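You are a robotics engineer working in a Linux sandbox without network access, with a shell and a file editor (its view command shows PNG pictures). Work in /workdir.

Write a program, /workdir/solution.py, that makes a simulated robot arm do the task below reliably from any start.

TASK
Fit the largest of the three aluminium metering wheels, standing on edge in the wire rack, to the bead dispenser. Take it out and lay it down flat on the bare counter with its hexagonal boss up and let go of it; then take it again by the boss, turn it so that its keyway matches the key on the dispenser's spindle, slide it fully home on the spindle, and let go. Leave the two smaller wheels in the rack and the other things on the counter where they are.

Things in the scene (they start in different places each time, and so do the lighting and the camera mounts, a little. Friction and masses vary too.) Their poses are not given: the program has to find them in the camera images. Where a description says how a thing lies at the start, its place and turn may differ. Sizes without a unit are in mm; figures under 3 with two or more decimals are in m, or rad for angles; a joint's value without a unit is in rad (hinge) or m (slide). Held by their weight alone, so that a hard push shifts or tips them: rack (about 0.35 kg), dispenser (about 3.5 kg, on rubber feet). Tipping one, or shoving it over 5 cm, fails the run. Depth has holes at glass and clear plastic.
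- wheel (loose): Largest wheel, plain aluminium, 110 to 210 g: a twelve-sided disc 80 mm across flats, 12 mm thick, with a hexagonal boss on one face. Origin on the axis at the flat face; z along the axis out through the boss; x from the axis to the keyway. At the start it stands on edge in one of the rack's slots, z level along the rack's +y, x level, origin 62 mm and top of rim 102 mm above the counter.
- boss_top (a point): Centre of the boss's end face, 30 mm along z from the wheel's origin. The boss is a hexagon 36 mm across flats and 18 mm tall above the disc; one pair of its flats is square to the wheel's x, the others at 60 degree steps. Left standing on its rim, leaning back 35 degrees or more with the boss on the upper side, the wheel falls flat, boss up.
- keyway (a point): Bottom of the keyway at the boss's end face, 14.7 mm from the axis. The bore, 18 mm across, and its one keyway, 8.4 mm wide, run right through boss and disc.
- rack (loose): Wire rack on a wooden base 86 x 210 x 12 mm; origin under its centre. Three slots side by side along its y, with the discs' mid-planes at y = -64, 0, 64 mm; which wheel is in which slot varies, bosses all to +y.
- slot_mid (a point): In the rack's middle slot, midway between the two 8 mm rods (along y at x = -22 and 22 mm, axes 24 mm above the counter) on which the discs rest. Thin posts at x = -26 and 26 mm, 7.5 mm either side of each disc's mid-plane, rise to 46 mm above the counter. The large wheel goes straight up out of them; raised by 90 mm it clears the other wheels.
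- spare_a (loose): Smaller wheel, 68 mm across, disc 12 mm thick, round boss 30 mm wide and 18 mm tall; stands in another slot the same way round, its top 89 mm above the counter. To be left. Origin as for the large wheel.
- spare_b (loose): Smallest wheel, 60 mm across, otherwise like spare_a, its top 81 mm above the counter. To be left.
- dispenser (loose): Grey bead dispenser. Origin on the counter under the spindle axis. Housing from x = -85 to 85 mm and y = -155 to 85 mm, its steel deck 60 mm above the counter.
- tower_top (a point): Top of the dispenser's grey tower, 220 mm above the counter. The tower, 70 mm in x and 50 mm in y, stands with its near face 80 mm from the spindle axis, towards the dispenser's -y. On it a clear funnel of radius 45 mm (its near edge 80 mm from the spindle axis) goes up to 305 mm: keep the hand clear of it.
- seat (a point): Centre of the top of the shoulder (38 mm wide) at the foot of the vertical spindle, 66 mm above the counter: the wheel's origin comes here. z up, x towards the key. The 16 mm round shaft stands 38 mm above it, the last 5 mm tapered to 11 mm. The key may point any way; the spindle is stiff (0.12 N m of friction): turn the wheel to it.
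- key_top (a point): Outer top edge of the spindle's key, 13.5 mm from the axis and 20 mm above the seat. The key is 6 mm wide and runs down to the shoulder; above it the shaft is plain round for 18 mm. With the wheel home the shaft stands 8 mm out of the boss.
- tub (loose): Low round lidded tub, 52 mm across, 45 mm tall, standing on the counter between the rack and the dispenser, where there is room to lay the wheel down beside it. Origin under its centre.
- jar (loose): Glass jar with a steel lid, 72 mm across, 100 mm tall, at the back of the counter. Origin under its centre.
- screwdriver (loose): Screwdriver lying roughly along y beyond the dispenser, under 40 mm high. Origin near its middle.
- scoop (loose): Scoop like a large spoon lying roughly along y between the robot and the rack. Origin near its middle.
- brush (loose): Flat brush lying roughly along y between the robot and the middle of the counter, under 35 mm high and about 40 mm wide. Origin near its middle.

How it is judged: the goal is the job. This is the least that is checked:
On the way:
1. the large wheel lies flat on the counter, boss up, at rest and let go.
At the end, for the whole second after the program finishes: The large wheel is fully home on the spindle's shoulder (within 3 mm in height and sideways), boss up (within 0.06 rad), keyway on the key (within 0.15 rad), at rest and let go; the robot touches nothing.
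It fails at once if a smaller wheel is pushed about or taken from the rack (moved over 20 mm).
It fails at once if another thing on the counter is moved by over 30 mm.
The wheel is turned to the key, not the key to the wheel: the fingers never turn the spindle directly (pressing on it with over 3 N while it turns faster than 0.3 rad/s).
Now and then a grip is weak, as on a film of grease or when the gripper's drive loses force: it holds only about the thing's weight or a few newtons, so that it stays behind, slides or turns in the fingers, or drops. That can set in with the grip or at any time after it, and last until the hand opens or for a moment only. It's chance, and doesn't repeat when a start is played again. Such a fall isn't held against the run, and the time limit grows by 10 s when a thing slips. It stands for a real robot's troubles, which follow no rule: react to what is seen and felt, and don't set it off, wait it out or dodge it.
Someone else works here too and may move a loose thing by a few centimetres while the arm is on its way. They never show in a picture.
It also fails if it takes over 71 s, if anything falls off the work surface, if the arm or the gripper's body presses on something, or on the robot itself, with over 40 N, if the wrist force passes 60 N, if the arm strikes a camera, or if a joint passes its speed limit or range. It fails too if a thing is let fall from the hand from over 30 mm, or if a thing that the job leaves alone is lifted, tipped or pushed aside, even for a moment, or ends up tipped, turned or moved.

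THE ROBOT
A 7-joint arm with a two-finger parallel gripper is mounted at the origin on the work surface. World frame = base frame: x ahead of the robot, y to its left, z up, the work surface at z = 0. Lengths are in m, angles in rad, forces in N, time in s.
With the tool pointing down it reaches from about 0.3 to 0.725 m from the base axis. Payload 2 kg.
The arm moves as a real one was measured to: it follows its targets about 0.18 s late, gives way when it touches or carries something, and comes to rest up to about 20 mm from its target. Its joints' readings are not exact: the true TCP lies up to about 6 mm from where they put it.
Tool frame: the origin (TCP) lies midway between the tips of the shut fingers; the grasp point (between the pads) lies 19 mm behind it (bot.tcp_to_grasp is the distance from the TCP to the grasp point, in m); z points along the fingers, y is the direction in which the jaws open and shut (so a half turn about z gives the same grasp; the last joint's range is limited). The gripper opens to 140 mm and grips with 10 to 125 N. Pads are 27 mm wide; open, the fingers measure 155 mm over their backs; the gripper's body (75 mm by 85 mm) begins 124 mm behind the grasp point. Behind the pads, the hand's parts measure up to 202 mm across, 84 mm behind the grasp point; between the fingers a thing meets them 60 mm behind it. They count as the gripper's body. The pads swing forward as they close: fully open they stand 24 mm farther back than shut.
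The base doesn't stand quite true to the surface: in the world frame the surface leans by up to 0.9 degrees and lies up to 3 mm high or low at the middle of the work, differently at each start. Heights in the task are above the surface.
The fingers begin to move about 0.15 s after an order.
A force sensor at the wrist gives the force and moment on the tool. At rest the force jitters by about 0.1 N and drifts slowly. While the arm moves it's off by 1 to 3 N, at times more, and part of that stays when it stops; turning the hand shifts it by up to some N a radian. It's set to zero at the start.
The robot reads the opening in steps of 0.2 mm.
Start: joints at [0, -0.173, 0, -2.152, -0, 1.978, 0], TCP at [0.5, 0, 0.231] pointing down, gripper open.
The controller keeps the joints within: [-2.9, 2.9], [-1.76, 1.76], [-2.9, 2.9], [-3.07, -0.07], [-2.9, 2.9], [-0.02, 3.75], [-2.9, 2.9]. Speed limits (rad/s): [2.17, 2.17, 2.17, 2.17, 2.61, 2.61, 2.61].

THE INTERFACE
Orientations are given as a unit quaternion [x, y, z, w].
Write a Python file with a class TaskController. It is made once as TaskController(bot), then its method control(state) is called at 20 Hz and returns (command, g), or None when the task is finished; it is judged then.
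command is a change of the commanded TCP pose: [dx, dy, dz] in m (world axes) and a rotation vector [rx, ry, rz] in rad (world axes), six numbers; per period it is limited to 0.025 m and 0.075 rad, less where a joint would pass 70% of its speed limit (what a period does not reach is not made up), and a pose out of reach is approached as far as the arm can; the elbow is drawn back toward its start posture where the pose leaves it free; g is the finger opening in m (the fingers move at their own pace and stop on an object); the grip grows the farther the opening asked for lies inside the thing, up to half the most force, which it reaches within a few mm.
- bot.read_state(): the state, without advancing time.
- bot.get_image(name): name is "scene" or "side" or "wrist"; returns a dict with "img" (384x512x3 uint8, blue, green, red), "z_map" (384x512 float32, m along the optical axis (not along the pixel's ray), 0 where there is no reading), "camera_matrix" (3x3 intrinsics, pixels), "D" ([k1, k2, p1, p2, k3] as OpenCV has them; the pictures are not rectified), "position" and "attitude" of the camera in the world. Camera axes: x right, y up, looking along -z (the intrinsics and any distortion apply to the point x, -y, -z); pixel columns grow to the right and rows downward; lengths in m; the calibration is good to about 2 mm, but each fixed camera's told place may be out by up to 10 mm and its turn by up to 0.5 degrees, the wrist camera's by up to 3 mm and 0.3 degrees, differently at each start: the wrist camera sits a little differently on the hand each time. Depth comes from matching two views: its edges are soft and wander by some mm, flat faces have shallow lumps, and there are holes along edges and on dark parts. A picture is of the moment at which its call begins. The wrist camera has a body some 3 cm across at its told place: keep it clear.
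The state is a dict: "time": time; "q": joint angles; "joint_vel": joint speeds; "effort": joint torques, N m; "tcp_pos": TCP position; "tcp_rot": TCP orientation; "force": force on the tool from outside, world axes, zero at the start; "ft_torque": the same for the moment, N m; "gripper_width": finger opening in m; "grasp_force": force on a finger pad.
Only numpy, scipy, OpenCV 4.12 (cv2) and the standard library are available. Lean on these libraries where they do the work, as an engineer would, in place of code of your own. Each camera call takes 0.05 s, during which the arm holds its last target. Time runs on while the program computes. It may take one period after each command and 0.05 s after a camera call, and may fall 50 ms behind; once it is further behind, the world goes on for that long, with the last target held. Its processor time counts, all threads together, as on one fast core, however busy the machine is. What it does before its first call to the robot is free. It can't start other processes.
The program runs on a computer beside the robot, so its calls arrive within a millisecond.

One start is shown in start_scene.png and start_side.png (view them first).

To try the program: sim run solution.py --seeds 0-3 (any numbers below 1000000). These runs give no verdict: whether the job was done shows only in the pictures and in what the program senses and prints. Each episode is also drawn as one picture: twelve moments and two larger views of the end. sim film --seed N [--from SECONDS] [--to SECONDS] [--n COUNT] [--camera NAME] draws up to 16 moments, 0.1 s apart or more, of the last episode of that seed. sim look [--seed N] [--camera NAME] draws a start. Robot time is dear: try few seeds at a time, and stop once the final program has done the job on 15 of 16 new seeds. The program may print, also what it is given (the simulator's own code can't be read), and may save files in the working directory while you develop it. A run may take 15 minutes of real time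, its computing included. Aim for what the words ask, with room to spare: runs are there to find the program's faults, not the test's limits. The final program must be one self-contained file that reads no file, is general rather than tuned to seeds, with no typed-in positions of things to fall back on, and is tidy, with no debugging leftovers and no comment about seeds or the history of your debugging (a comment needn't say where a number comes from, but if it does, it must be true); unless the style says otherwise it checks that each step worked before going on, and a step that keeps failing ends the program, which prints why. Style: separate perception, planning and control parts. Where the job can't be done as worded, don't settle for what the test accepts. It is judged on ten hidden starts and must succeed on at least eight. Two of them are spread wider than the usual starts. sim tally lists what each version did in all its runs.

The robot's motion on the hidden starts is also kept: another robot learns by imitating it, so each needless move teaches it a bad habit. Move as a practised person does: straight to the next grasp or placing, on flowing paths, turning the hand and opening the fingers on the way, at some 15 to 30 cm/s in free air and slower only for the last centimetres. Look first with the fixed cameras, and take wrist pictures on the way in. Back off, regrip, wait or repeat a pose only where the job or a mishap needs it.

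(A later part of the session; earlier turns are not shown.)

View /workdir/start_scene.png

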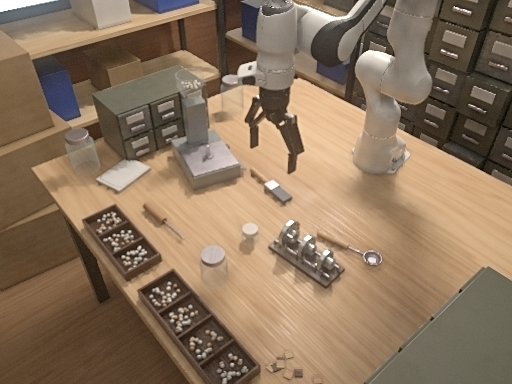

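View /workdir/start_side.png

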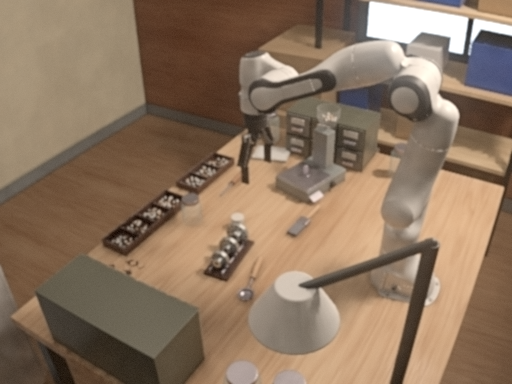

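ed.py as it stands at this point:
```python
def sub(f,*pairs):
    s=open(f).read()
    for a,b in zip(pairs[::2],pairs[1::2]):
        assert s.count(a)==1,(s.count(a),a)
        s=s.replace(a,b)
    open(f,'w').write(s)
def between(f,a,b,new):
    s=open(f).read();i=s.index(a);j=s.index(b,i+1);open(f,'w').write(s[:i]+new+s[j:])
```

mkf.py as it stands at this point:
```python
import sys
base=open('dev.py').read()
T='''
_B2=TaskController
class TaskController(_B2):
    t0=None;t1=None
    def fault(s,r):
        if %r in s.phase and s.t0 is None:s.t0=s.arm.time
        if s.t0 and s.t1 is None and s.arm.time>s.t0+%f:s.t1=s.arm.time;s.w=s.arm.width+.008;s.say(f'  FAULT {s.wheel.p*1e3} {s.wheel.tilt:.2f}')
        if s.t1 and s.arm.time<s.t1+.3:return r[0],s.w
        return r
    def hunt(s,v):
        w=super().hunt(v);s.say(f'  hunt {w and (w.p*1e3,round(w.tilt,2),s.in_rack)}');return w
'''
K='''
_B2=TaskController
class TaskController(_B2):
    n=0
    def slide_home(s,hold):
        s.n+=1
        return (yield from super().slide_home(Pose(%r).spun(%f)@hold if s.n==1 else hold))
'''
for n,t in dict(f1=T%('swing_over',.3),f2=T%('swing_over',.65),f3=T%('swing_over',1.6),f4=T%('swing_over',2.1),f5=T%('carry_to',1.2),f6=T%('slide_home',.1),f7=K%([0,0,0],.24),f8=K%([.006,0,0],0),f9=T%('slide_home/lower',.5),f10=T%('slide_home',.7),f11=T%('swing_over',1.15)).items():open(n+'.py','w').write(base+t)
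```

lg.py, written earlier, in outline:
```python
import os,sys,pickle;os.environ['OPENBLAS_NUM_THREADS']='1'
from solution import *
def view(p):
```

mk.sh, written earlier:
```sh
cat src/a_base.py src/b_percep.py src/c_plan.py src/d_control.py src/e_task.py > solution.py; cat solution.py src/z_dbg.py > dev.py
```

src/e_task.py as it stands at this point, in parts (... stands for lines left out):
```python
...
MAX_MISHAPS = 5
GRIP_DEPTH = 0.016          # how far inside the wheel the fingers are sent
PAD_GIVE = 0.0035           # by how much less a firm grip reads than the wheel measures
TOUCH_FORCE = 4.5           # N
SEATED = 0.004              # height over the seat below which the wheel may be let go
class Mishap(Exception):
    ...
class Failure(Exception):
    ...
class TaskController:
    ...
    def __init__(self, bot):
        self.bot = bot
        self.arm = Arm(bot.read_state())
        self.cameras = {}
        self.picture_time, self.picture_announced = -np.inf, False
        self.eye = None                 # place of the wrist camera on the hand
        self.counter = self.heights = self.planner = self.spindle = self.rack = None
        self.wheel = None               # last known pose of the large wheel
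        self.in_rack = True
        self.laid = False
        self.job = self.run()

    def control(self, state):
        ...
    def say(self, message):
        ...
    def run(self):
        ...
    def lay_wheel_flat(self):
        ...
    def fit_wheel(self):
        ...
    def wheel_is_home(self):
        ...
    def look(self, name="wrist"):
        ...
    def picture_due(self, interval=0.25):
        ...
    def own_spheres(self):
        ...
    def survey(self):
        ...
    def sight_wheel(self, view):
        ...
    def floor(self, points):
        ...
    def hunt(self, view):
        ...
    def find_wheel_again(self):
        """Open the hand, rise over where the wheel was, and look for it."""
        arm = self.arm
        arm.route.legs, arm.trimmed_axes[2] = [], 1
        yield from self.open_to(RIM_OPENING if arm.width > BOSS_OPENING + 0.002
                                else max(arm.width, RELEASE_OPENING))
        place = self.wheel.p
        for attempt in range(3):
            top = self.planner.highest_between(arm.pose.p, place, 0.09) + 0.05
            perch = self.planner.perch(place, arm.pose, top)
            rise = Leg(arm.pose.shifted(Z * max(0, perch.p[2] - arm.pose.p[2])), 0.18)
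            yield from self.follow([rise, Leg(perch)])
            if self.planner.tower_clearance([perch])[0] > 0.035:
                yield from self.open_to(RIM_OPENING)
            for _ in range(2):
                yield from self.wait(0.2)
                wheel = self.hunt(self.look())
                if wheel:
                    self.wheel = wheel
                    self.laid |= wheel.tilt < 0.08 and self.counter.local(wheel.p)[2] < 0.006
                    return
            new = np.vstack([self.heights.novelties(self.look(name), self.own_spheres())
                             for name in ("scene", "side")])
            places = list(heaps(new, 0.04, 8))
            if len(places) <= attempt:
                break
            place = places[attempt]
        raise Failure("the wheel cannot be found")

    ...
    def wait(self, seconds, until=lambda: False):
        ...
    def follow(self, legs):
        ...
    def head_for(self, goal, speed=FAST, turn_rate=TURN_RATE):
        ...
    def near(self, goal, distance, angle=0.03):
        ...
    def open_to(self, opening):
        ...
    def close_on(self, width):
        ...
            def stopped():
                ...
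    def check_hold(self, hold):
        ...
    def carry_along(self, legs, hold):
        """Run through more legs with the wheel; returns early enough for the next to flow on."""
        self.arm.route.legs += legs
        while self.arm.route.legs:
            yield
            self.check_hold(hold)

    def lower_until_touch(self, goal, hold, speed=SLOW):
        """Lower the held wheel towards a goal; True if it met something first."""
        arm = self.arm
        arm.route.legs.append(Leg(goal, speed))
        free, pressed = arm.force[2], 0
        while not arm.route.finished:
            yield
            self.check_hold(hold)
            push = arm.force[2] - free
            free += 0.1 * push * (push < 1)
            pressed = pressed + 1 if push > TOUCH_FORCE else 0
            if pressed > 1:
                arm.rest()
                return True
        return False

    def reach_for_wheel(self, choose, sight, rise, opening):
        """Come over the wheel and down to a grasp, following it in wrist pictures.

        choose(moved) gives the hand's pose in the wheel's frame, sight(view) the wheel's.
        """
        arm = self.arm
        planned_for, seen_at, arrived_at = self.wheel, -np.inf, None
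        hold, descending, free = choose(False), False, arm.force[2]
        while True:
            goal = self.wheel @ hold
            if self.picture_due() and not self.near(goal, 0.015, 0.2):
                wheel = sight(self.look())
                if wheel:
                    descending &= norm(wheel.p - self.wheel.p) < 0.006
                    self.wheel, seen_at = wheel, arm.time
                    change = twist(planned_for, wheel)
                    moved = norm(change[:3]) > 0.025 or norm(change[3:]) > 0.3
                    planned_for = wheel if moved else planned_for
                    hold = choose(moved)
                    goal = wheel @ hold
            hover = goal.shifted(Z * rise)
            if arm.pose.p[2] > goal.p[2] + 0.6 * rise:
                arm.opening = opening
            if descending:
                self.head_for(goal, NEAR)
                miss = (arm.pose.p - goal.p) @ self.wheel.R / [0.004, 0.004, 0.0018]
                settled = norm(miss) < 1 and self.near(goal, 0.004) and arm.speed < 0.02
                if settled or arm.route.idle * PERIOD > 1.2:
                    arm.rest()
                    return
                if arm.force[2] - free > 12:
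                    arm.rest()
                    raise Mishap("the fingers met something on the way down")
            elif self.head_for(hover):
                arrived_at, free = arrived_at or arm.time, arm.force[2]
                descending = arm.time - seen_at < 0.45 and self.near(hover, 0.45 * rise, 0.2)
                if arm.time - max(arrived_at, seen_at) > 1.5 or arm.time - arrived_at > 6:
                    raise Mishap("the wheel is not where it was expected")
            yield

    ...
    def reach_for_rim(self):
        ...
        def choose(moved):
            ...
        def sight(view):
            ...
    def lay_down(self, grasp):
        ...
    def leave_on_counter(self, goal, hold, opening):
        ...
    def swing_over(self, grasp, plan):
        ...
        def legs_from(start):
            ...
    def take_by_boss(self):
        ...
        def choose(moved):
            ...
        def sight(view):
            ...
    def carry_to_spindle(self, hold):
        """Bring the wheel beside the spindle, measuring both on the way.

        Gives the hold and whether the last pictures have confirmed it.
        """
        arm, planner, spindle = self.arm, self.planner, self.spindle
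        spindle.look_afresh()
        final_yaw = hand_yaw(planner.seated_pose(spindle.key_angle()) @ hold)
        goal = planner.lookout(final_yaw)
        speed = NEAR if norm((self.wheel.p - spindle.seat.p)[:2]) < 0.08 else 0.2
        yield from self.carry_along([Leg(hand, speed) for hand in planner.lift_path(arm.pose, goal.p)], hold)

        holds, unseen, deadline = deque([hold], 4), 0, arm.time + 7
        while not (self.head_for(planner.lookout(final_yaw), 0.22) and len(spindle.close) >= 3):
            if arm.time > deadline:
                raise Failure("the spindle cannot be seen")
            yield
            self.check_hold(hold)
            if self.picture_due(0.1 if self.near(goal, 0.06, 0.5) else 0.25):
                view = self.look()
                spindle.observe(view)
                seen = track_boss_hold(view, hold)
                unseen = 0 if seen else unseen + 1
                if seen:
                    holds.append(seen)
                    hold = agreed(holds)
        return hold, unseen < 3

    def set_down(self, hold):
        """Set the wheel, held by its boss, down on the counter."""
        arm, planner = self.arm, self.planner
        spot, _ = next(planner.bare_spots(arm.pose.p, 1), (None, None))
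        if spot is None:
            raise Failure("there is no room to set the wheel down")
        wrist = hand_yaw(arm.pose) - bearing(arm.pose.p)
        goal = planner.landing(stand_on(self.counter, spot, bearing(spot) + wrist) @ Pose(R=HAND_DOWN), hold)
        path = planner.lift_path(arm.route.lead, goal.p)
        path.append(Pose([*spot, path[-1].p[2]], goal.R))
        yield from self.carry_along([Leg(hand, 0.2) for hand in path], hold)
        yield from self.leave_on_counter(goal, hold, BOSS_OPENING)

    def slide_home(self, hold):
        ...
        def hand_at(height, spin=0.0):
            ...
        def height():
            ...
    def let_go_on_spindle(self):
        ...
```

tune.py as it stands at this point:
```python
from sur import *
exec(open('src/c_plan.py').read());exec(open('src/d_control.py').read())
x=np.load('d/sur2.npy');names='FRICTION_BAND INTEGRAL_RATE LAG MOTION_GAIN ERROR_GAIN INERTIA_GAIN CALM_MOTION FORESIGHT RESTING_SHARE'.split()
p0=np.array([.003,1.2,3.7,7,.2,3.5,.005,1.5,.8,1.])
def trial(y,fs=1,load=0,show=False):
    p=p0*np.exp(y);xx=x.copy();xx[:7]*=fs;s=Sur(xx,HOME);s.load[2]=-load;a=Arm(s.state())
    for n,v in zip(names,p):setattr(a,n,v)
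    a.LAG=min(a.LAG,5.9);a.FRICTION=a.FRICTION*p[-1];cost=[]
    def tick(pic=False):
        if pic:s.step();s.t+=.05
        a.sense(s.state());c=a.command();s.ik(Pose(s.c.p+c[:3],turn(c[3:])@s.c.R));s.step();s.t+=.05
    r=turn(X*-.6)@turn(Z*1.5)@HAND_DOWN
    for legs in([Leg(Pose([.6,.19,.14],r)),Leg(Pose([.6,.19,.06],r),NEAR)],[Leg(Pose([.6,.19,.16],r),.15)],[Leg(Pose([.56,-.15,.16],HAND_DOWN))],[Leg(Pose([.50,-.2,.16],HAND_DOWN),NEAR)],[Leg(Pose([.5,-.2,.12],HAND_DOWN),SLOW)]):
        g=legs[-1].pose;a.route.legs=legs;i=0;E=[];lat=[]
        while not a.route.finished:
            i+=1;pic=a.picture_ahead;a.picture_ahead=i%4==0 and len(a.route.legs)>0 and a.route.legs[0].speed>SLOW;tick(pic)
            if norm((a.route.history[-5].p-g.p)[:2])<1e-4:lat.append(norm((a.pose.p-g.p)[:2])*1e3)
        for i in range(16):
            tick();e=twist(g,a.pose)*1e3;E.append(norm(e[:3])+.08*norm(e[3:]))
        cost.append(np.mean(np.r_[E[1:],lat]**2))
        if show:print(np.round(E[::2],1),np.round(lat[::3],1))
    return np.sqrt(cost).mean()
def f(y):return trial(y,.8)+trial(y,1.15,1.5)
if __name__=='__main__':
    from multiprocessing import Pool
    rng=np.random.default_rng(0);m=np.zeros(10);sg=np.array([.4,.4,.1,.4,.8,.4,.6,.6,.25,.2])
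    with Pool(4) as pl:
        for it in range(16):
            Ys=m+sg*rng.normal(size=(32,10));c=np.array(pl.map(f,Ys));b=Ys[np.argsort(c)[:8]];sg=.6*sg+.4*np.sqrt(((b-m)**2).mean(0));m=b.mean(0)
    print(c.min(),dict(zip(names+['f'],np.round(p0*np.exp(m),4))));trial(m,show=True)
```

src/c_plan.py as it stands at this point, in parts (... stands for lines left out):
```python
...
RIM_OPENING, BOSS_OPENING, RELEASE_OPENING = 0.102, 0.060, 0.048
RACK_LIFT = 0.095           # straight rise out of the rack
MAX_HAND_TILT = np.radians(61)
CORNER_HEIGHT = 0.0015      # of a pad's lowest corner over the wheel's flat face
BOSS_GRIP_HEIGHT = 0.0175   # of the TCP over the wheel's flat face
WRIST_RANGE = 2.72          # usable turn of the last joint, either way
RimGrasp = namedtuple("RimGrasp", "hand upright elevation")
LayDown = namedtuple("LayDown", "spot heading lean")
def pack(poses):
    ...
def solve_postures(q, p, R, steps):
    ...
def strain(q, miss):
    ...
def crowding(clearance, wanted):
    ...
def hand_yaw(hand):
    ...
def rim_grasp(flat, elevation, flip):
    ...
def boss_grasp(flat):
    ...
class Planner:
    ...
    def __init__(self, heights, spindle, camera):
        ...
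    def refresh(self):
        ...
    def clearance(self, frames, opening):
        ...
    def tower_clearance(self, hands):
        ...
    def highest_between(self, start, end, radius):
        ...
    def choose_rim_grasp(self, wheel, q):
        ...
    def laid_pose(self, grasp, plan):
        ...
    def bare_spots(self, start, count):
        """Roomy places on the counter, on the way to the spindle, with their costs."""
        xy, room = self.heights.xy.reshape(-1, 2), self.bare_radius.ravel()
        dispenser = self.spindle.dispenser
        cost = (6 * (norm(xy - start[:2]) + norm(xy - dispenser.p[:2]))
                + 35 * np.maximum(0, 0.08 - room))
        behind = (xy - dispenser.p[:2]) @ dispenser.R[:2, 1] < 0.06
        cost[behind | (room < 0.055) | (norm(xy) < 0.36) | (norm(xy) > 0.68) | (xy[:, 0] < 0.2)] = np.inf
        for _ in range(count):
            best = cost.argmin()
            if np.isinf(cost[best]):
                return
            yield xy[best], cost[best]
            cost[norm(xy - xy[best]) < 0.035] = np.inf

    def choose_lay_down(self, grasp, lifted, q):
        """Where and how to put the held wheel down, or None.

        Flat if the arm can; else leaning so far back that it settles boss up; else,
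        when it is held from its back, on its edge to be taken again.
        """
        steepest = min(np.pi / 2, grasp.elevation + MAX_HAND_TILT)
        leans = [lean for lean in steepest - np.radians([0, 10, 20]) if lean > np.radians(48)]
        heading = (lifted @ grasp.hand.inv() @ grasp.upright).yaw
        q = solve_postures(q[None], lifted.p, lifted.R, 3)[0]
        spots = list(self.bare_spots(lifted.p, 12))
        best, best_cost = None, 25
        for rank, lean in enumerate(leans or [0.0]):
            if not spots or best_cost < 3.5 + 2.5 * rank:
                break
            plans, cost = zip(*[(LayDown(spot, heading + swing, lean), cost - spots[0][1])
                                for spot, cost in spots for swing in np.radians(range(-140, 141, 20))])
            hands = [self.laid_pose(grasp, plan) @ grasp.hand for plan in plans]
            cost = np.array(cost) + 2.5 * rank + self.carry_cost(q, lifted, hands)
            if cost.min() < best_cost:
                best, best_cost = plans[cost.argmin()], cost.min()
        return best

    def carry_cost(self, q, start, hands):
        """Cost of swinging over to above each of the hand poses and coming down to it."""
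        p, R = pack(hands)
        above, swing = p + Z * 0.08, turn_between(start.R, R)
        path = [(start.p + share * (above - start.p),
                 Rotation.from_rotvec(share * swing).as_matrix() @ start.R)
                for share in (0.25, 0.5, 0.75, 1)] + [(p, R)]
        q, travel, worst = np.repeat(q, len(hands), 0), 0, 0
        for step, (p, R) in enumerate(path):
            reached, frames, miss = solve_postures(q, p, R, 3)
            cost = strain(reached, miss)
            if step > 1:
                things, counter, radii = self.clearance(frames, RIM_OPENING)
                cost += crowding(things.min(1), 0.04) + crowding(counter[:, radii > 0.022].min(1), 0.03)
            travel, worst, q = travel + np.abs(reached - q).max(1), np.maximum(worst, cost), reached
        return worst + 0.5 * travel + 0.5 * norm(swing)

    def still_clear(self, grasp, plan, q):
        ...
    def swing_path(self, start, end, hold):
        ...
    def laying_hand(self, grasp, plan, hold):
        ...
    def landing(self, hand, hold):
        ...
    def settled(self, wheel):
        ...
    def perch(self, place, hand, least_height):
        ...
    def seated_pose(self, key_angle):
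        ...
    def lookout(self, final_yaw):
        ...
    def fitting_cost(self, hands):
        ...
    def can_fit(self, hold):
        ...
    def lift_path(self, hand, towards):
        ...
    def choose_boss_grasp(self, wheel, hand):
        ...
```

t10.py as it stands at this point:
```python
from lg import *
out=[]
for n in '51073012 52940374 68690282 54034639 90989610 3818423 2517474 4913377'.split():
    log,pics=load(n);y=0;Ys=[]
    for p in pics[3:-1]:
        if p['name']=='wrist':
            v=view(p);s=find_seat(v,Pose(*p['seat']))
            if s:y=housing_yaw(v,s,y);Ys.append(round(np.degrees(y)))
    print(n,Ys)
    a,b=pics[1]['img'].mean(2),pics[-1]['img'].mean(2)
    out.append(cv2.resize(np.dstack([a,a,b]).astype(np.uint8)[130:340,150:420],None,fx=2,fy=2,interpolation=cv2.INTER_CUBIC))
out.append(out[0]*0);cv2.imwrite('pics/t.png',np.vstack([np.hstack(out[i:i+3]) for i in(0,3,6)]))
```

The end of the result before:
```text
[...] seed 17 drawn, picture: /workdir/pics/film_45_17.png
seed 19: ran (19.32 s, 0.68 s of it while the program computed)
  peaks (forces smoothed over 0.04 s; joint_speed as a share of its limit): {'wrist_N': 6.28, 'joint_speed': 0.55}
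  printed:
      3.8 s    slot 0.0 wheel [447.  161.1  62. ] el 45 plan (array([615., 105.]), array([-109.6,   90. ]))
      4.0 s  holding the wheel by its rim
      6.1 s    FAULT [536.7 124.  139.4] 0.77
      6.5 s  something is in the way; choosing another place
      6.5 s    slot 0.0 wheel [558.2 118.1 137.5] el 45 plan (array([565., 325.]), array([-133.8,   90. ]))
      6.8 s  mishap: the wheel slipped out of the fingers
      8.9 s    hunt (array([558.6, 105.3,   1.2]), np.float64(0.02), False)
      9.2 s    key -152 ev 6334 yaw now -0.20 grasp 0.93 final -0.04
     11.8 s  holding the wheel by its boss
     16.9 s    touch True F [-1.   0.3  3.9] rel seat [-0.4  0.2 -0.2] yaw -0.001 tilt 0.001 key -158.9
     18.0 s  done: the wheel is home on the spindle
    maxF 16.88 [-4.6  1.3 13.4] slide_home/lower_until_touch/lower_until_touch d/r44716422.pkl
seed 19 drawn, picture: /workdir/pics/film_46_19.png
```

```bash
cd /workdir; python3 - <<'E'
from ed import *
sub('src/e_task.py','if self.picture_due() and not self.near(goal, 0.015, 0.2):','if not self.near(goal, 0.015, 0.2) and self.picture_due():',
'''        self.in_rack = True
''','''        self.taken_from = None          # where it stood when last reached for
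        self.in_rack = True
''','''            goal = self.wheel @ hold
            if not self.near''','''            goal, self.taken_from = self.wheel @ hold, self.wheel.p
            if not self.near''','"""Open the hand, rise over where the wheel was, and look for it."""','"""Open the hand and look for the wheel: from above, unless it has just stayed behind."""',
'''        place = self.wheel.p
''','''        place = self.wheel.p
        if 0.003 < norm(place - self.taken_from) < 0.09:
            yield from self.wait(0.2)
            wheel = self.hunt(self.look())
            if wheel and norm(wheel.p - self.taken_from) < 0.012:
                self.wheel = wheel
                return
''','''        yield from self.carry_along([Leg(hand, speed) for hand in planner.lift_path(arm.pose, goal.p)], hold)
''','''        lift = planner.lift_path(arm.pose, goal.p)
        yield from self.carry_along([Leg(hand, speed) for hand in lift], hold)
''','''        wrist = hand_yaw(arm.pose) - bearing(arm.pose.p)
        goal = planner.landing(stand_on(self.counter, spot, bearing(spot) + wrist) @ Pose(R=HAND_DOWN), hold)
''','''        yaw = hand_yaw(arm.pose) + bearing(spot) - bearing(arm.pose.p)
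        goal = planner.landing(stand_on(self.counter, spot, yaw) @ Pose(R=HAND_DOWN), hold)
''','def lower_until_touch(self, goal, hold, speed=SLOW)','def lower_until_touch(self, goal, hold)','legs.append(Leg(goal, speed))','legs.append(Leg(goal, SLOW))')
sub('src/c_plan.py','''        cost[behind | (room < 0.055) | (norm(xy) < 0.36) | (norm(xy) > 0.68) | (xy[:, 0] < 0.2)] = np.inf
''','''        out_of_reach = (norm(xy) < 0.36) | (norm(xy) > 0.68) | (xy[:, 0] < 0.2)
        cost[behind | out_of_reach | (room < 0.055)] = np.inf
''')
E
sh mk.sh; python3 mkf.py; python3 lg.py 9085904 20.6 24.6 3 | cut -c1-95
cat > t11.py <<'E'
from lg import *
rng=np.random.default_rng(1);res=[]
for n in '51073012 52940374 68690282 54034639 90989610 3818423 2517474 4913377'.split():
    log,pics=load(n);V=[view(p) for p in pics[:3]];w=V[2]
    for v in V:v.camera.correction=Pose()
    w.camera.correction=wrist_correction(w);counter=find_counter(w,Pose([.5,0,0]));H=HeightMap(counter);cam=w.hand.local(w.pose.p)
    c,r=robot_spheres(joint_frames(HOME[None]),.14,cam)
    for v in V[:2]:v.camera.correction=level_camera(v,counter)
    for v in V:H.update(v,(c[0],r))
    disp=find_dispenser([V[1],V[0]],H);rack=find_rack(V[1],H,disp);sp=Spindle(disp);print(n,w.camera.correction.p*1e3,rack.pose.p*1e3,round(rack.pose.yaw,2))
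    G=np.dstack([H.xy,np.zeros(H.SHAPE)]);H.height[rectangle(rack.pose.local(G),.15,.28)<0]=0;H0=H.height.copy()
    for k in range(60):
        rk=stand_on(counter,rng.uniform([.42,.08],[.7,.4]),rng.uniform(-.9,.9));L=rk.local(G)
        if (H0[rectangle(L,.11,.23)<0]>.012).any() or norm(rk.p)>.72:continue
        H.height=H0.copy();H.height[rectangle(L,.09,.215)<0]=.014;H.height[rectangle(L,.07,.16)<0]=.089
        P=Planner(H,sp,cam);W=rk@in_slot(rng.choice(SLOTS));g=P.choose_rim_grasp(W,HOME)
        if g is None:print('  nograsp',W.p*1e3,round(rk.yaw,2));res.append((0,0,0));continue
        h=(W@g.hand).shifted(Z*.095);q=solve_postures(HOME[None],h.p,h.R,14)[0];pl=P.choose_lay_down(g,h,q[0])
        if pl is None:print('  nolay',W.p*1e3,round(rk.yaw,2));res.append((0,0,0));continue
        h2=P.laid_pose(g,pl)@g.hand;cl=P.clearance(solve_postures(q,h2.p,h2.R,14)[1],.102)[0].min()
        t,_,rad=P.clearance(solve_postures(q,h.p-Z*.095,h.R,4)[1],.102);c1=t[:,rad>.022].min()
        res.append((np.degrees(g.elevation),np.degrees(pl.lean),cl*1e3))
        if cl<.015 or q[0,3]>-.85 or c1<.01:print('  tight',W.p*1e3,round(rk.yaw,2),np.array(res[-1]),q[0],round(c1*1e3))
print(len(res),np.percentile(res,[0,5,25,50],axis=0))
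E
python3 t11.py
```

```text
20.67 [ 606. -214.  141.] y-0.04 t0.01 v38 [-0.9 -0.5 -2.6] F [ 0.9  1.1 -0.5] w32.5 g63 slide_
20.82 [ 594. -219.  139.] y-0.03 t0.01 v106 [ 0.7 -3.4 -3.1] F [ 0.4 -0.3 -0.1] w32.5 g63 slide
20.97 [ 577. -223.  136.] y-0.02 t0.01 v125 [ 4.  -4.1 -2.9] F [-0.2 -1.  -0.8] w32.5 g63 slide
21.12 [ 561. -224.  134.] y-0.01 t0.01 v90 [ 5.1 -2.9 -1.4] F [ 0.2 -1.7 -1.2] w32.5 g63 slide_
21.27 [ 553. -222.  131.] y-0.01 t0.01 v48 [ 2.5 -0.1 -0.7] F [-0.8  0.4 -0.8] w32.5 g63 slide_
21.42 [ 552. -221.  125.] y-0.00 t0.01 v31 [ 0.8  1.5 -1.7] F [ 0.1  0.2 -0.9] w32.5 g63 ouch/l
21.57 [ 551. -221.  124.] y-0.00 t0.01 v11 [-0.2  0.6 -1.3] F [-0.1 -0.3 -1.1] w32.5 g63 ouch/l
21.72 [ 551. -221.  122.] y-0.00 t0.01 v18 [ 0.2  0.8 -0.9] F [-0.9  0.4 -1.2] w32.5 g63 ouch/l
21.87 [ 551. -221.  118.] y-0.00 t0.01 v30 [-0.1  1.2 -0.9] F [-0.5  0.3 -1.4] w32.5 g63 ouch/l
22.02 [ 551. -222.  114.] y-0.00 t0.01 v27 [ 0.4  0.2 -0.5] F [-0.4 -0.  -1.3] w32.5 g63 ouch/l
22.17 [ 551. -222.  109.] y-0.00 t0.01 v33 [ 0.3  0.2 -0.8] F [ 0.  -0.  -1.3] w32.5 g63 ouch/l
22.32 [ 551. -222.  104.] y-0.00 t0.01 v31 [ 0.3  0.2 -1.1] F [-0.5 -0.6 -0.7] w32.5 g63 ouch/l
22.47 [ 552. -222.  100.] y-0.00 t0.01 v29 [ 0.4  0.1 -1. ] F [ 0.2 -0.8 -0.6] w32.5 g63 ouch/l
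22.62 [ 552. -222.   95.] y-0.00 t0.01 v30 [ 0.5  0.2 -1. ] F [-0.1 -0.7 -0.8] w34.6 g25 ouch/l
22.77 [ 552. -222.   91.] y-0.00 t0.01 v31 [ 0.3  0.2 -1.1] F [ 0.1 -0.5 -0.4] w34.6 g25 ouch/l
22.92 [ 552. -222.   86.] y-0.00 t0.01 v31 [ 0.2  0.2 -1.2] F [-0.8 -0.9 -0.7] w34.6 g25 ouch/l
23.07 [ 552. -222.   82.] y-0.00 t0.01 v30 [ 0.4  0.2 -1.2] F [-0.3 -0.   2.1] w34.6 g25 ouch/l
23.22 [ 552. -222.   81.] y-0.00 t0.01 v2 [0.7 0.2 2.4] F [-0.4 -0.5  3.5] w34.6 g25 ouch/lower
23.37 [ 553. -221.   78.] y-0.00 t0.02 v25 [1.5 0.2 4.5] F [-3.4  0.5 17.3] w35.0 g33 ouch/lowe
23.52 [ 553. -221.   78.] y0.00 t0.02 v1 [ 0. -0.  0.] F [-1.4  0.2  8.8] w35.0 g23 n_spindle/o
23.67 [ 553. -221.   79.] y0.00 t0.02 v7 [0.2 0.5 0.1] F [ 0.2 -0.2  0.3] w47.9 g0 t_go_on_spin
23.82 [ 553. -221.   78.] y0.00 t0.02 v12 [-0.   0.4 -0. ] F [-0.4 -0.5  0.1] w47.9 g0 t_go_on_
23.97 [ 552. -222.   83.] y0.00 t0.01 v56 [-1.  -0.1 -0.7] F [-0.3  0.2 -0.5] w47.9 g0 t_go_on_
24.12 [ 553. -223.   99.] y0.00 t0.01 v128 [-0.  -1.1 -1.6] F [ 0.2  0.1 -0.1] w47.9 g0 t_go_on
24.27 [ 553. -222.  117.] y0.00 t0.02 v103 [ 0.3 -0.6 -3.1] F [ 1.  -1.5 -0. ] w47.9 g0 t_go_on
51073012 [-2.2  0.9  2. ] [529.2 282.7   0.1] 0.02
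52940374 [-1.1 -0.8  0.6] [483.1 171.3  -3.4] -0.13
68690282 [ 2.2 -0.4  2.4] [558.7 376.6   1.6] 0.06
  tight [556.4 322.7  63.2] 0.56 [30. 90. 11.] [ 0.5  0.4  0.3 -1.7 -0.7  1.9 -1. ] 37
  tight [555.2 422.3  63.9] -0.15 [12.  73.  13.5] [ 0.6  0.8  0.3 -1.  -0.3  1.6 -0.6] 23
  tight [529.8 181.2  61.7] -0.11 [40.  90.  13.4] [ 0.5  0.6  0.2 -1.5 -0.6  1.5 -0.6] 31
54034639 [-0.2 -1.7  2. ] [465.  365.3  -1.5] 0.33
  tight [553.5 326.6  61.4] -0.25 [20.  81.  14.9] [ 0.5  0.7  0.2 -1.2 -0.4  1.6 -0.6] 46
  tight [477.7 330.2  60.8] 0.05 [30.  90.   8.1] [ 0.6  0.6  0.3 -1.5 -0.5  1.6 -0.6] 31
  tight [437.3 394.5  60.1] 0.5 [25.  86.  13.3] [ 0.6  0.4  0.4 -1.7 -0.6  1.8 -0.8] 20
90989610 [-0.3  1.1  3.2] [627.8 237.7   3.4] 0.09
  tight [547.1 227.4  64.3] -0.32 [35.  90.  14.1] [ 0.5  0.7  0.2 -1.1 -0.4  1.4 -0.6] 40
3818423 [-1.  -1.6  1.8] [439.4 151.8  -1.4] -0.71
2517474 [ 1.  -0.1  0.4] [449.9 171.6  -0.1] -0.15
  tight [485.9 201.5  62.6] -0.05 [45. 90.  9.] [ 0.5  0.5  0.3 -1.6 -0.6  1.5 -0.6] 62
4913377 [-0.3 -0.4  1. ] [652.1 189.8   0.8] -0.18
209 [[-45.    0.    8.1]
 [ 12.   73.   16. ]
 [ 25.   86.   24.8]
 [ 40.   90.   30.1]]
```

```bash
cd /workdir; python3 - <<'E'
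from ed import *
sub('src/c_plan.py','''                cost += crowding(things.min(1), 0.04) + crowding(counter[:, radii > 0.022].min(1), 0.03)
''','''                cost += (crowding(things.min(1), 0.04) + 1.5 * crowding(things.min(1), 0.025)
                         + crowding(counter[:, radii > 0.022].min(1), 0.03))
''','best, best_cost = None, 25','best, best_cost = None, 30')
sub('mkf.py',"f11=","f13=T%('carry_to',.05),f14=T%('swing_over',.05),f11=")
E
sh mk.sh; python3 mkf.py; python3 t11.py | grep -v '^[0-9]\{6\}'; for p in f14:16 f13:20; do sim run ${p%:*}.py --seeds ${p#*:} | grep -v ' run$'; done
```

```text
  tight [553.5 326.6  61.4] -0.25 [20.  81.  14.9] [ 0.5  0.7  0.2 -1.2 -0.4  1.6 -0.6] 46
209 [[-45.    0.   14.9]
 [ 12.   67.   19.4]
 [ 25.   81.   25.9]
 [ 40.   90.   31.3]]
seed 16: ran (18.67 s, 0.38 s of it while the program computed)
  peaks (forces smoothed over 0.04 s; joint_speed as a share of its limit): {'wrist_N': 7.8, 'joint_speed': 0.54}; upsets: ['dispenser was moved 20 mm at 12.4 s']
  printed:
      4.1 s    slot 0.0 wheel [459.8 351.5  61.5] el 30 plan (array([545., 175.]), array([38.4, 90. ]))
      4.2 s  holding the wheel by its rim
      4.3 s    FAULT [460.2 349.5  61. ] 1.58
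      6.6 s    slide [ 8.9  0.  18. ] 0.00
      7.7 s    touch True F [0.6 1.8 6.1] h 0.2 tilt 0.011
      9.2 s    key -62 ev 65 yaw now 2.24 grasp 2.23 final 0.49
     10.9 s  holding the wheel by its boss
     16.3 s    touch True F [-1.5  0.   6.3] rel seat [0.4 0.5 0.1] yaw -0.003 tilt 0.002 key -51.6
     17.3 s  done: the wheel is home on the spindle
    maxF 16.38 [-1.7  0.2  7.6] let_go_on_spindle/open_to/wait d/r74095408.pkl
seed 16 drawn, picture: /workdir/pics/film_47_16.png
seed 20: ran (23.97 s, 0.57 s of it while the program computed)
  peaks (forces smoothed over 0.04 s; joint_speed as a share of its limit): {'wrist_N': 9.1, 'joint_speed': 0.58}; upsets: ['dispenser was moved 26 mm at 17.7 s']
  printed:
      4.4 s    slot -0.064 wheel [635.4 120.3  63.7] el 35 plan (array([475.,  95.]), array([10.1, 90. ]))
      4.5 s  holding the wheel by its rim
      7.1 s    slide [0. 0. 0.] 0.00
      8.2 s    touch True F [-1.2 -2.3  4.9] h 0.5 tilt 0.022
      9.4 s    key 30 ev 2464 yaw now 1.76 grasp -0.34 final 0.00
     13.1 s  holding the wheel by its boss
     13.2 s    FAULT [478.9  97.4  -1.3] 0.03
     13.8 s  mishap: the wheel slipped out of the fingers
     14.2 s    hunt (array([478.5,  96. ,  -0.9]), np.float64(0.02), False)
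     14.6 s    key 30 ev 2464 yaw now -0.34 grasp -0.35 final 0.00
     16.3 s  holding the wheel by its boss
     21.6 s    touch True F [-3.2  0.2  6.9] rel seat [-0.2 -0.6  0.2] yaw 0.001 tilt 0.002 key 37.3
     22.6 s  done: the wheel is home on the spindle
    maxF 21.62 [-3.7  0.6  8.6] let_go_on_spindle/open_to/wait d/r11398519.pkl
seed 20 drawn, picture: /workdir/pics/film_48_20.png
```

```bash
cd /workdir; sim run solution.py --seeds 1000-1007 | grep -v 'drawn\|printed'
```

```text
seed 1000: ran (22.12 s, 0.42 s of it while the program computed)
  peaks (forces smoothed over 0.04 s; joint_speed as a share of its limit): {'wrist_N': 9.02, 'joint_speed': 0.54}; upsets: ['dispenser was moved 30 mm at 0.9 s']
      5.4 s  holding the wheel by its rim
     13.5 s  holding the wheel by its boss
     20.8 s  done: the wheel is home on the spindle
seed 1001: ran (21.42 s, 0.42 s of it while the program computed)
  peaks (forces smoothed over 0.04 s; joint_speed as a share of its limit): {'wrist_N': 11.21, 'joint_speed': 0.58}; upsets: ['dispenser was moved 31 mm at 13.4 s']
      4.5 s  holding the wheel by its rim
     11.5 s  holding the wheel by its boss
     20.1 s  done: the wheel is home on the spindle
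seed 1002: ran (21.12 s, 0.42 s of it while the program computed)
  peaks (forces smoothed over 0.04 s; joint_speed as a share of its limit): {'wrist_N': 8.74, 'joint_speed': 0.59}
      3.5 s  holding the wheel by its rim
     11.4 s  holding the wheel by its boss
     19.8 s  done: the wheel is home on the spindle
seed 1003: ran (19.67 s, 0.42 s of it while the program computed)
  peaks (forces smoothed over 0.04 s; joint_speed as a share of its limit): {'wrist_N': 8.48, 'joint_speed': 0.58}; upsets: ['dispenser was moved 34 mm at 1.0 s']
      4.5 s  holding the wheel by its rim
     12.4 s  holding the wheel by its boss
     18.4 s  done: the wheel is home on the spindle
seed 1004: ran (19.77 s, 0.47 s of it while the program computed)
  peaks (forces smoothed over 0.04 s; joint_speed as a share of its limit): {'wrist_N': 7.27, 'joint_speed': 0.58}; upsets: ['dispenser was moved 32 mm at 13.6 s']
      4.0 s  holding the wheel by its rim
     12.6 s  holding the wheel by its boss
     18.5 s  done: the wheel is home on the spindle
seed 1005: ran (20.58 s, 0.33 s of it while the program computed)
  peaks (forces smoothed over 0.04 s; joint_speed as a share of its limit): {'wrist_N': 6.28, 'joint_speed': 0.57}
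      4.1 s  holding the wheel by its rim
     11.9 s  holding the wheel by its boss
     19.3 s  done: the wheel is home on the spindle
seed 1006: ran (19.82 s, 0.42 s of it while the program computed)
  peaks (forces smoothed over 0.04 s; joint_speed as a share of its limit): {'wrist_N': 8.77, 'joint_speed': 0.59}; upsets: ['dispenser was moved 27 mm at 6.0 s']
      3.8 s  holding the wheel by its rim
     12.7 s  holding the wheel by its boss
     18.5 s  done: the wheel is home on the spindle
seed 1007: ran (19.64 s, 0.39 s of it while the program computed)
  peaks (forces smoothed over 0.04 s; joint_speed as a share of its limit): {'wrist_N': 7.25, 'joint_speed': 0.59}; upsets: ['dispenser was moved 19 mm at 13.3 s']
      3.8 s  holding the wheel by its rim
     12.0 s  holding the wheel by its boss
     18.3 s  done: the wheel is home on the spindle
8 run
```

```bash
cd /workdir; sim run solution.py --seeds 1008-1015 | grep -v 'drawn\|printed'; python3 - <<'E'
import cv2,glob,numpy as np
I=[cv2.imread(glob.glob(f'pics/film_*_{s}.png')[0]) for s in range(1000,1016)]
A=[np.hstack([i[800:1030,200:440],cv2.resize(i[820:1070,720:1020],(276,230))]) for i in I]
cv2.imwrite('pics/t.png',np.vstack([np.hstack(A[k:k+4]) for k in range(0,16,4)]))
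E
sim film --seed 1000 --from 4 --to 13.5 --n 16 --camera scene; sim tally | tail -25
```

View /workdir/pics/t.png

```text
seed 1008: ran (19.25 s, 0.4 s of it while the program computed)
  peaks (forces smoothed over 0.04 s; joint_speed as a share of its limit): {'wrist_N': 8.42, 'joint_speed': 0.58}; upsets: ['dispenser was moved 19 mm at 6.5 s']
      4.3 s  holding the wheel by its rim
     12.3 s  holding the wheel by its boss
     17.9 s  done: the wheel is home on the spindle
seed 1009: ran (19.86 s, 0.36 s of it while the program computed)
  peaks (forces smoothed over 0.04 s; joint_speed as a share of its limit): {'wrist_N': 7.52, 'joint_speed': 0.58}; upsets: ['dispenser was moved 32 mm at 13.4 s']
      3.8 s  holding the wheel by its rim
     11.4 s  holding the wheel by its boss
     18.6 s  done: the wheel is home on the spindle
seed 1010: ran (19.81 s, 0.36 s of it while the program computed)
  peaks (forces smoothed over 0.04 s; joint_speed as a share of its limit): {'wrist_N': 10.79, 'joint_speed': 0.55}
      4.5 s  holding the wheel by its rim
     11.1 s  holding the wheel by its boss
     18.5 s  done: the wheel is home on the spindle
seed 1011: ran (20.45 s, 0.35 s of it while the program computed)
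  peaks (forces smoothed over 0.04 s; joint_speed as a share of its limit): {'wrist_N': 8.7, 'joint_speed': 0.55}; upsets: ['dispenser was moved 32 mm at 13.5 s']
      4.7 s  holding the wheel by its rim
     11.2 s  holding the wheel by its boss
     19.1 s  done: the wheel is home on the spindle
seed 1012: ran (26.37 s, 0.33 s of it while the program computed)
  peaks (forces smoothed over 0.04 s; joint_speed as a share of its limit): {'wrist_N': 8.57, 'joint_speed': 0.57}
      4.1 s  holding the wheel by its rim
     11.0 s  holding the wheel by its boss
     13.8 s  the wheel cannot be fitted as it is held; taking it anew
     19.5 s  holding the wheel by its boss
     25.1 s  done: the wheel is home on the spindle
seed 1013: ran (20.32 s, 0.42 s of it while the program computed)
  peaks (forces smoothed over 0.04 s; joint_speed as a share of its limit): {'wrist_N': 7.36, 'joint_speed': 0.55}; upsets: ['dispenser was moved 30 mm at 14.1 s']
      4.2 s  holding the wheel by its rim
     12.3 s  holding the wheel by its boss
     19.0 s  done: the wheel is home on the spindle
seed 1014: ran (18.22 s, 0.38 s of it while the program computed)
  peaks (forces smoothed over 0.04 s; joint_speed as a share of its limit): {'wrist_N': 7.59, 'joint_speed': 0.55}
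      4.6 s  holding the wheel by its rim
     10.9 s  holding the wheel by its boss
     16.9 s  done: the wheel is home on the spindle
seed 1015: ran (18.91 s, 0.41 s of it while the program computed)
  peaks (forces smoothed over 0.04 s; joint_speed as a share of its limit): {'wrist_N': 6.83, 'joint_speed': 0.53}; upsets: ['dispenser was moved 29 mm at 13.0 s']
      4.1 s  holding the wheel by its rim
     10.8 s  holding the wheel by its boss
     17.6 s  done: the wheel is home on the spindle
8 run
picture: /workdir/pics/part_0_1000.png
versions 1-10: 30 runs
version 11, f2.py: 1 runs, on seeds 12; peak wrist force 9 N, highest fall 43 mm, largest shift of a thing to be left alone 2 mm
version 12, f8.py: 1 runs, on seeds 6; peak wrist force 11 N, highest fall 0 mm, largest shift of a thing to be left alone 2 mm
version 13, f9.py: 1 runs, on seeds 5; peak wrist force 9 N, highest fall 20 mm, largest shift of a thing to be left alone 1 mm
version 14, f11.py: 1 runs, on seeds 7; peak wrist force 8 N, highest fall 48 mm, largest shift of a thing to be left alone 13 mm
version 15, dev.py: 8 runs, on seeds 13-20; peak wrist force 10 N, highest fall 2 mm, largest shift of a thing to be left alone 2 mm
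version 16, f12.py: 1 runs, on seeds 13; peak wrist force 7 N, highest fall 0 mm, largest shift of a thing to be left alone 2 mm
version 17, f10.py: 1 runs, on seeds 14; peak wrist force 8 N, highest fall 35 mm, largest shift of a thing to be left alone 1 mm
version 18, f5.py: 1 runs, on seeds 17; peak wrist force 9 N, highest fall 84 mm, largest shift of a thing to be left alone 0 mm
version 19, f4.py: 1 runs, on seeds 19; peak wrist force 6 N, highest fall 83 mm, largest shift of a thing to be left alone 1 mm
version 20, f14.py: 1 runs, on seeds 16; peak wrist force 8 N, highest fall 0 mm, largest shift of a thing to be left alone 0 mm
version 21, f13.py: 1 runs, on seeds 20; peak wrist force 9 N, highest fall 0 mm, largest shift of a thing to be left alone 0 mm
version 22, solution.py as it stands: 16 runs, on seeds 1000-1015; peak wrist force 11 N, highest fall 6 mm, largest shift of a thing to be left alone 2 mm
```

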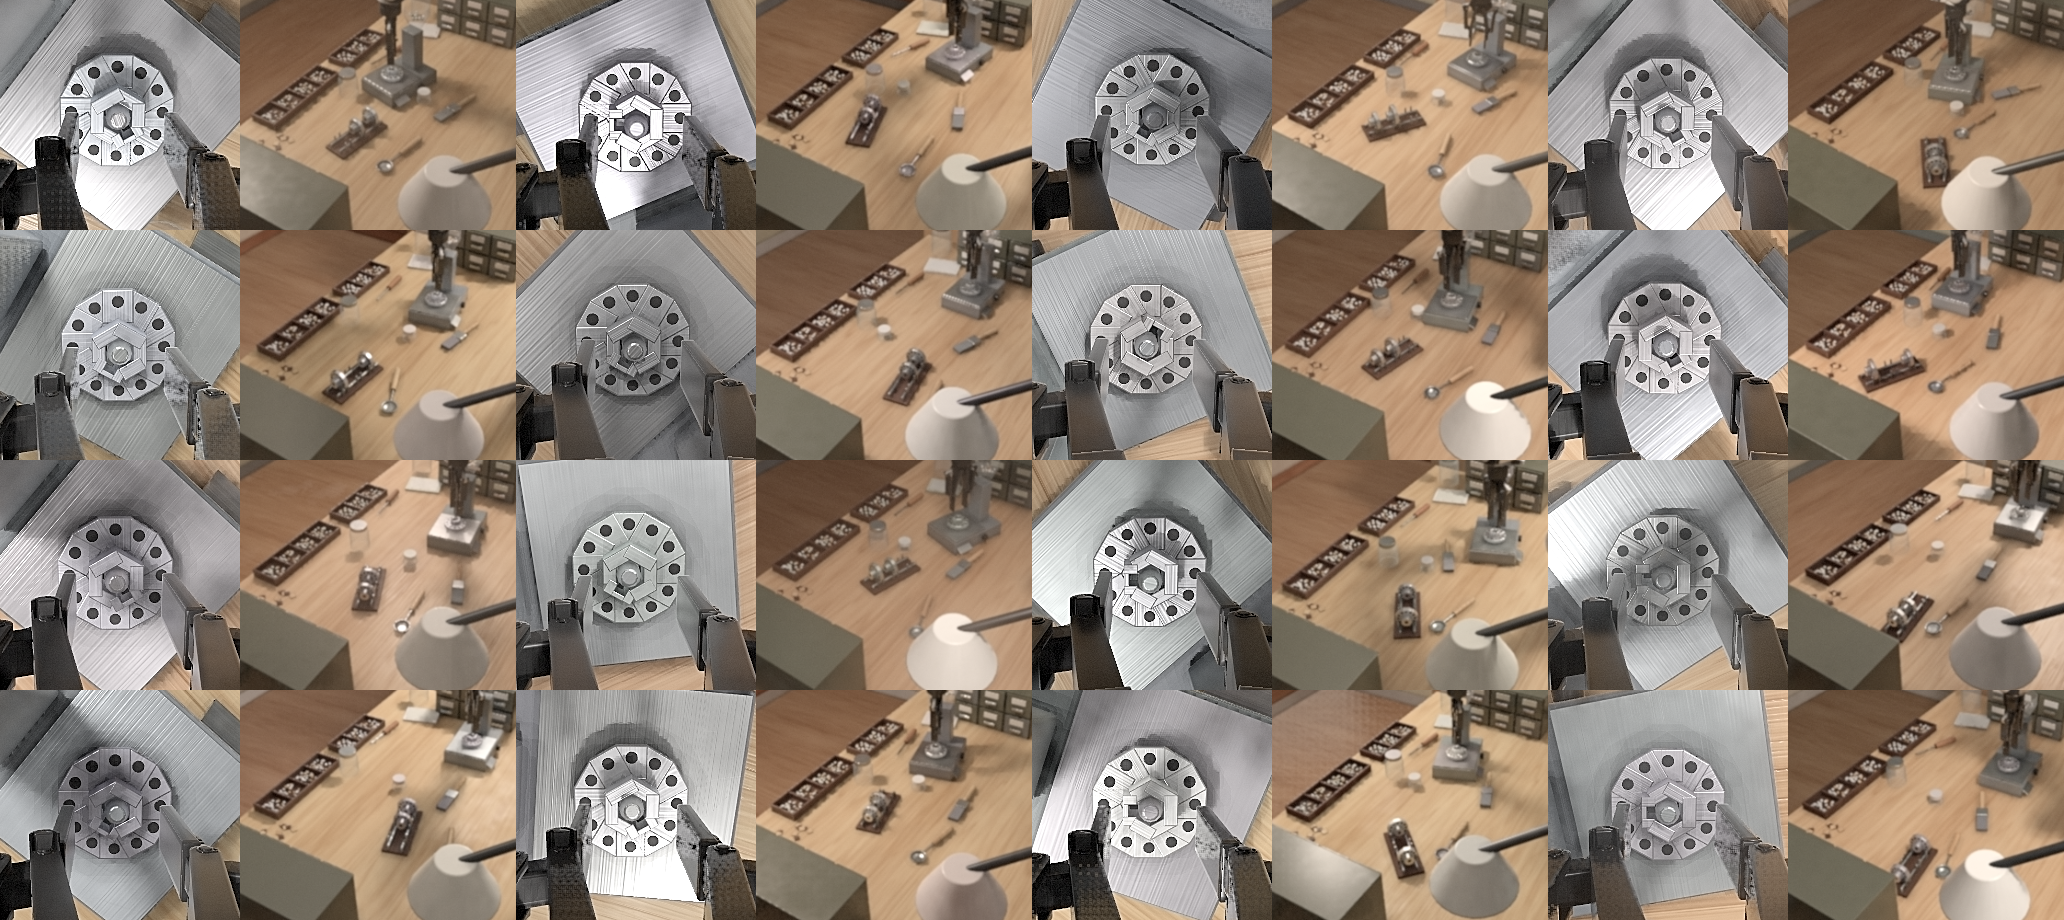

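View /workdir/pics/part_0_1000.png

```bash
cd /workdir; grep -n -i 'seed\|pickle\| open(\|debug\|^import\|^from' solution.py; mkdir -p dev; mv f[0-9]*.py t[0-9]*.py ex*.py sur*.py tune.py viz.py lg.py ed.py grab.py mk* dev.py src d dev/; ls
```

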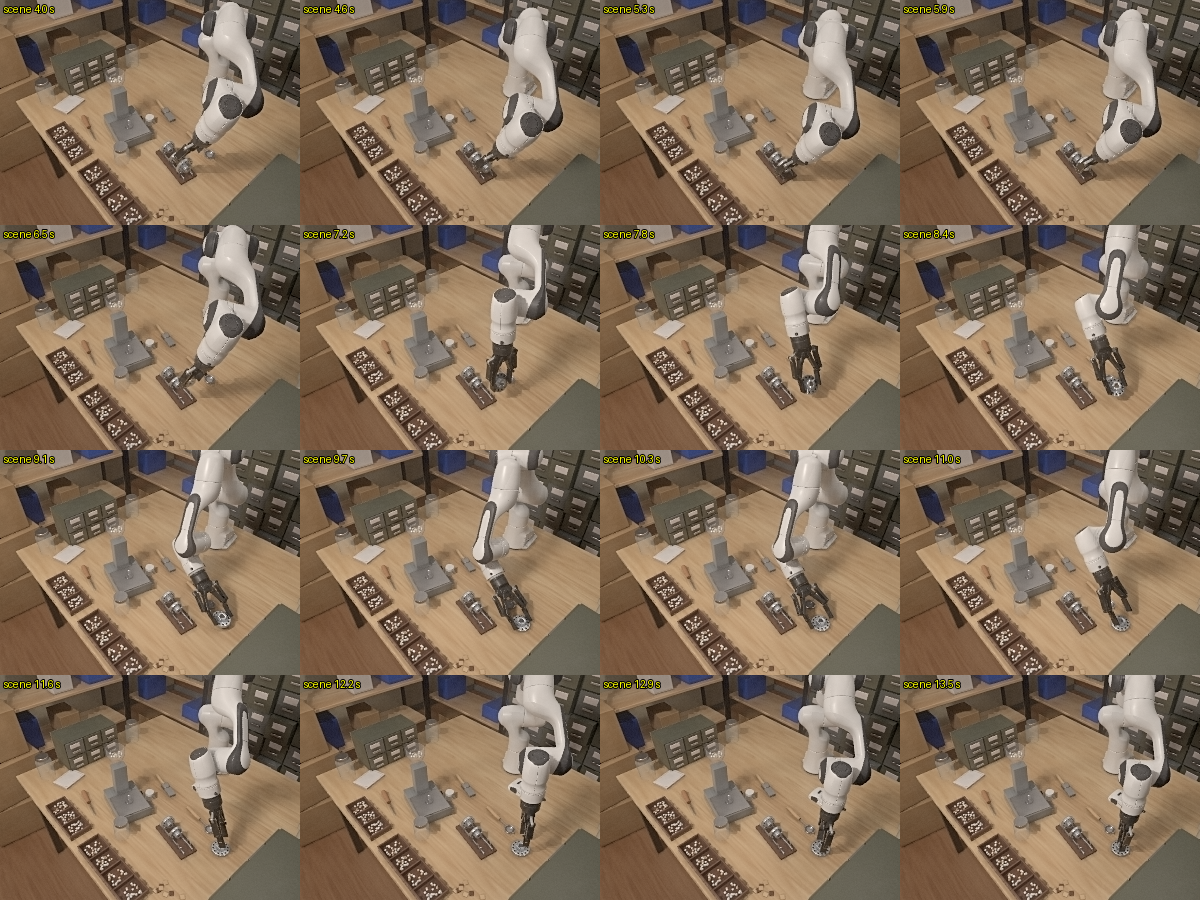

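```text
9:from collections import deque, namedtuple
11:import cv2
12:import numpy as np
13:from scipy import ndimage
14:from scipy.optimize import least_squares, minimize
15:from scipy.spatial import cKDTree
16:from scipy.spatial.transform import Rotation
dev
pics
solution.py
start_scene.png
start_side.png
```

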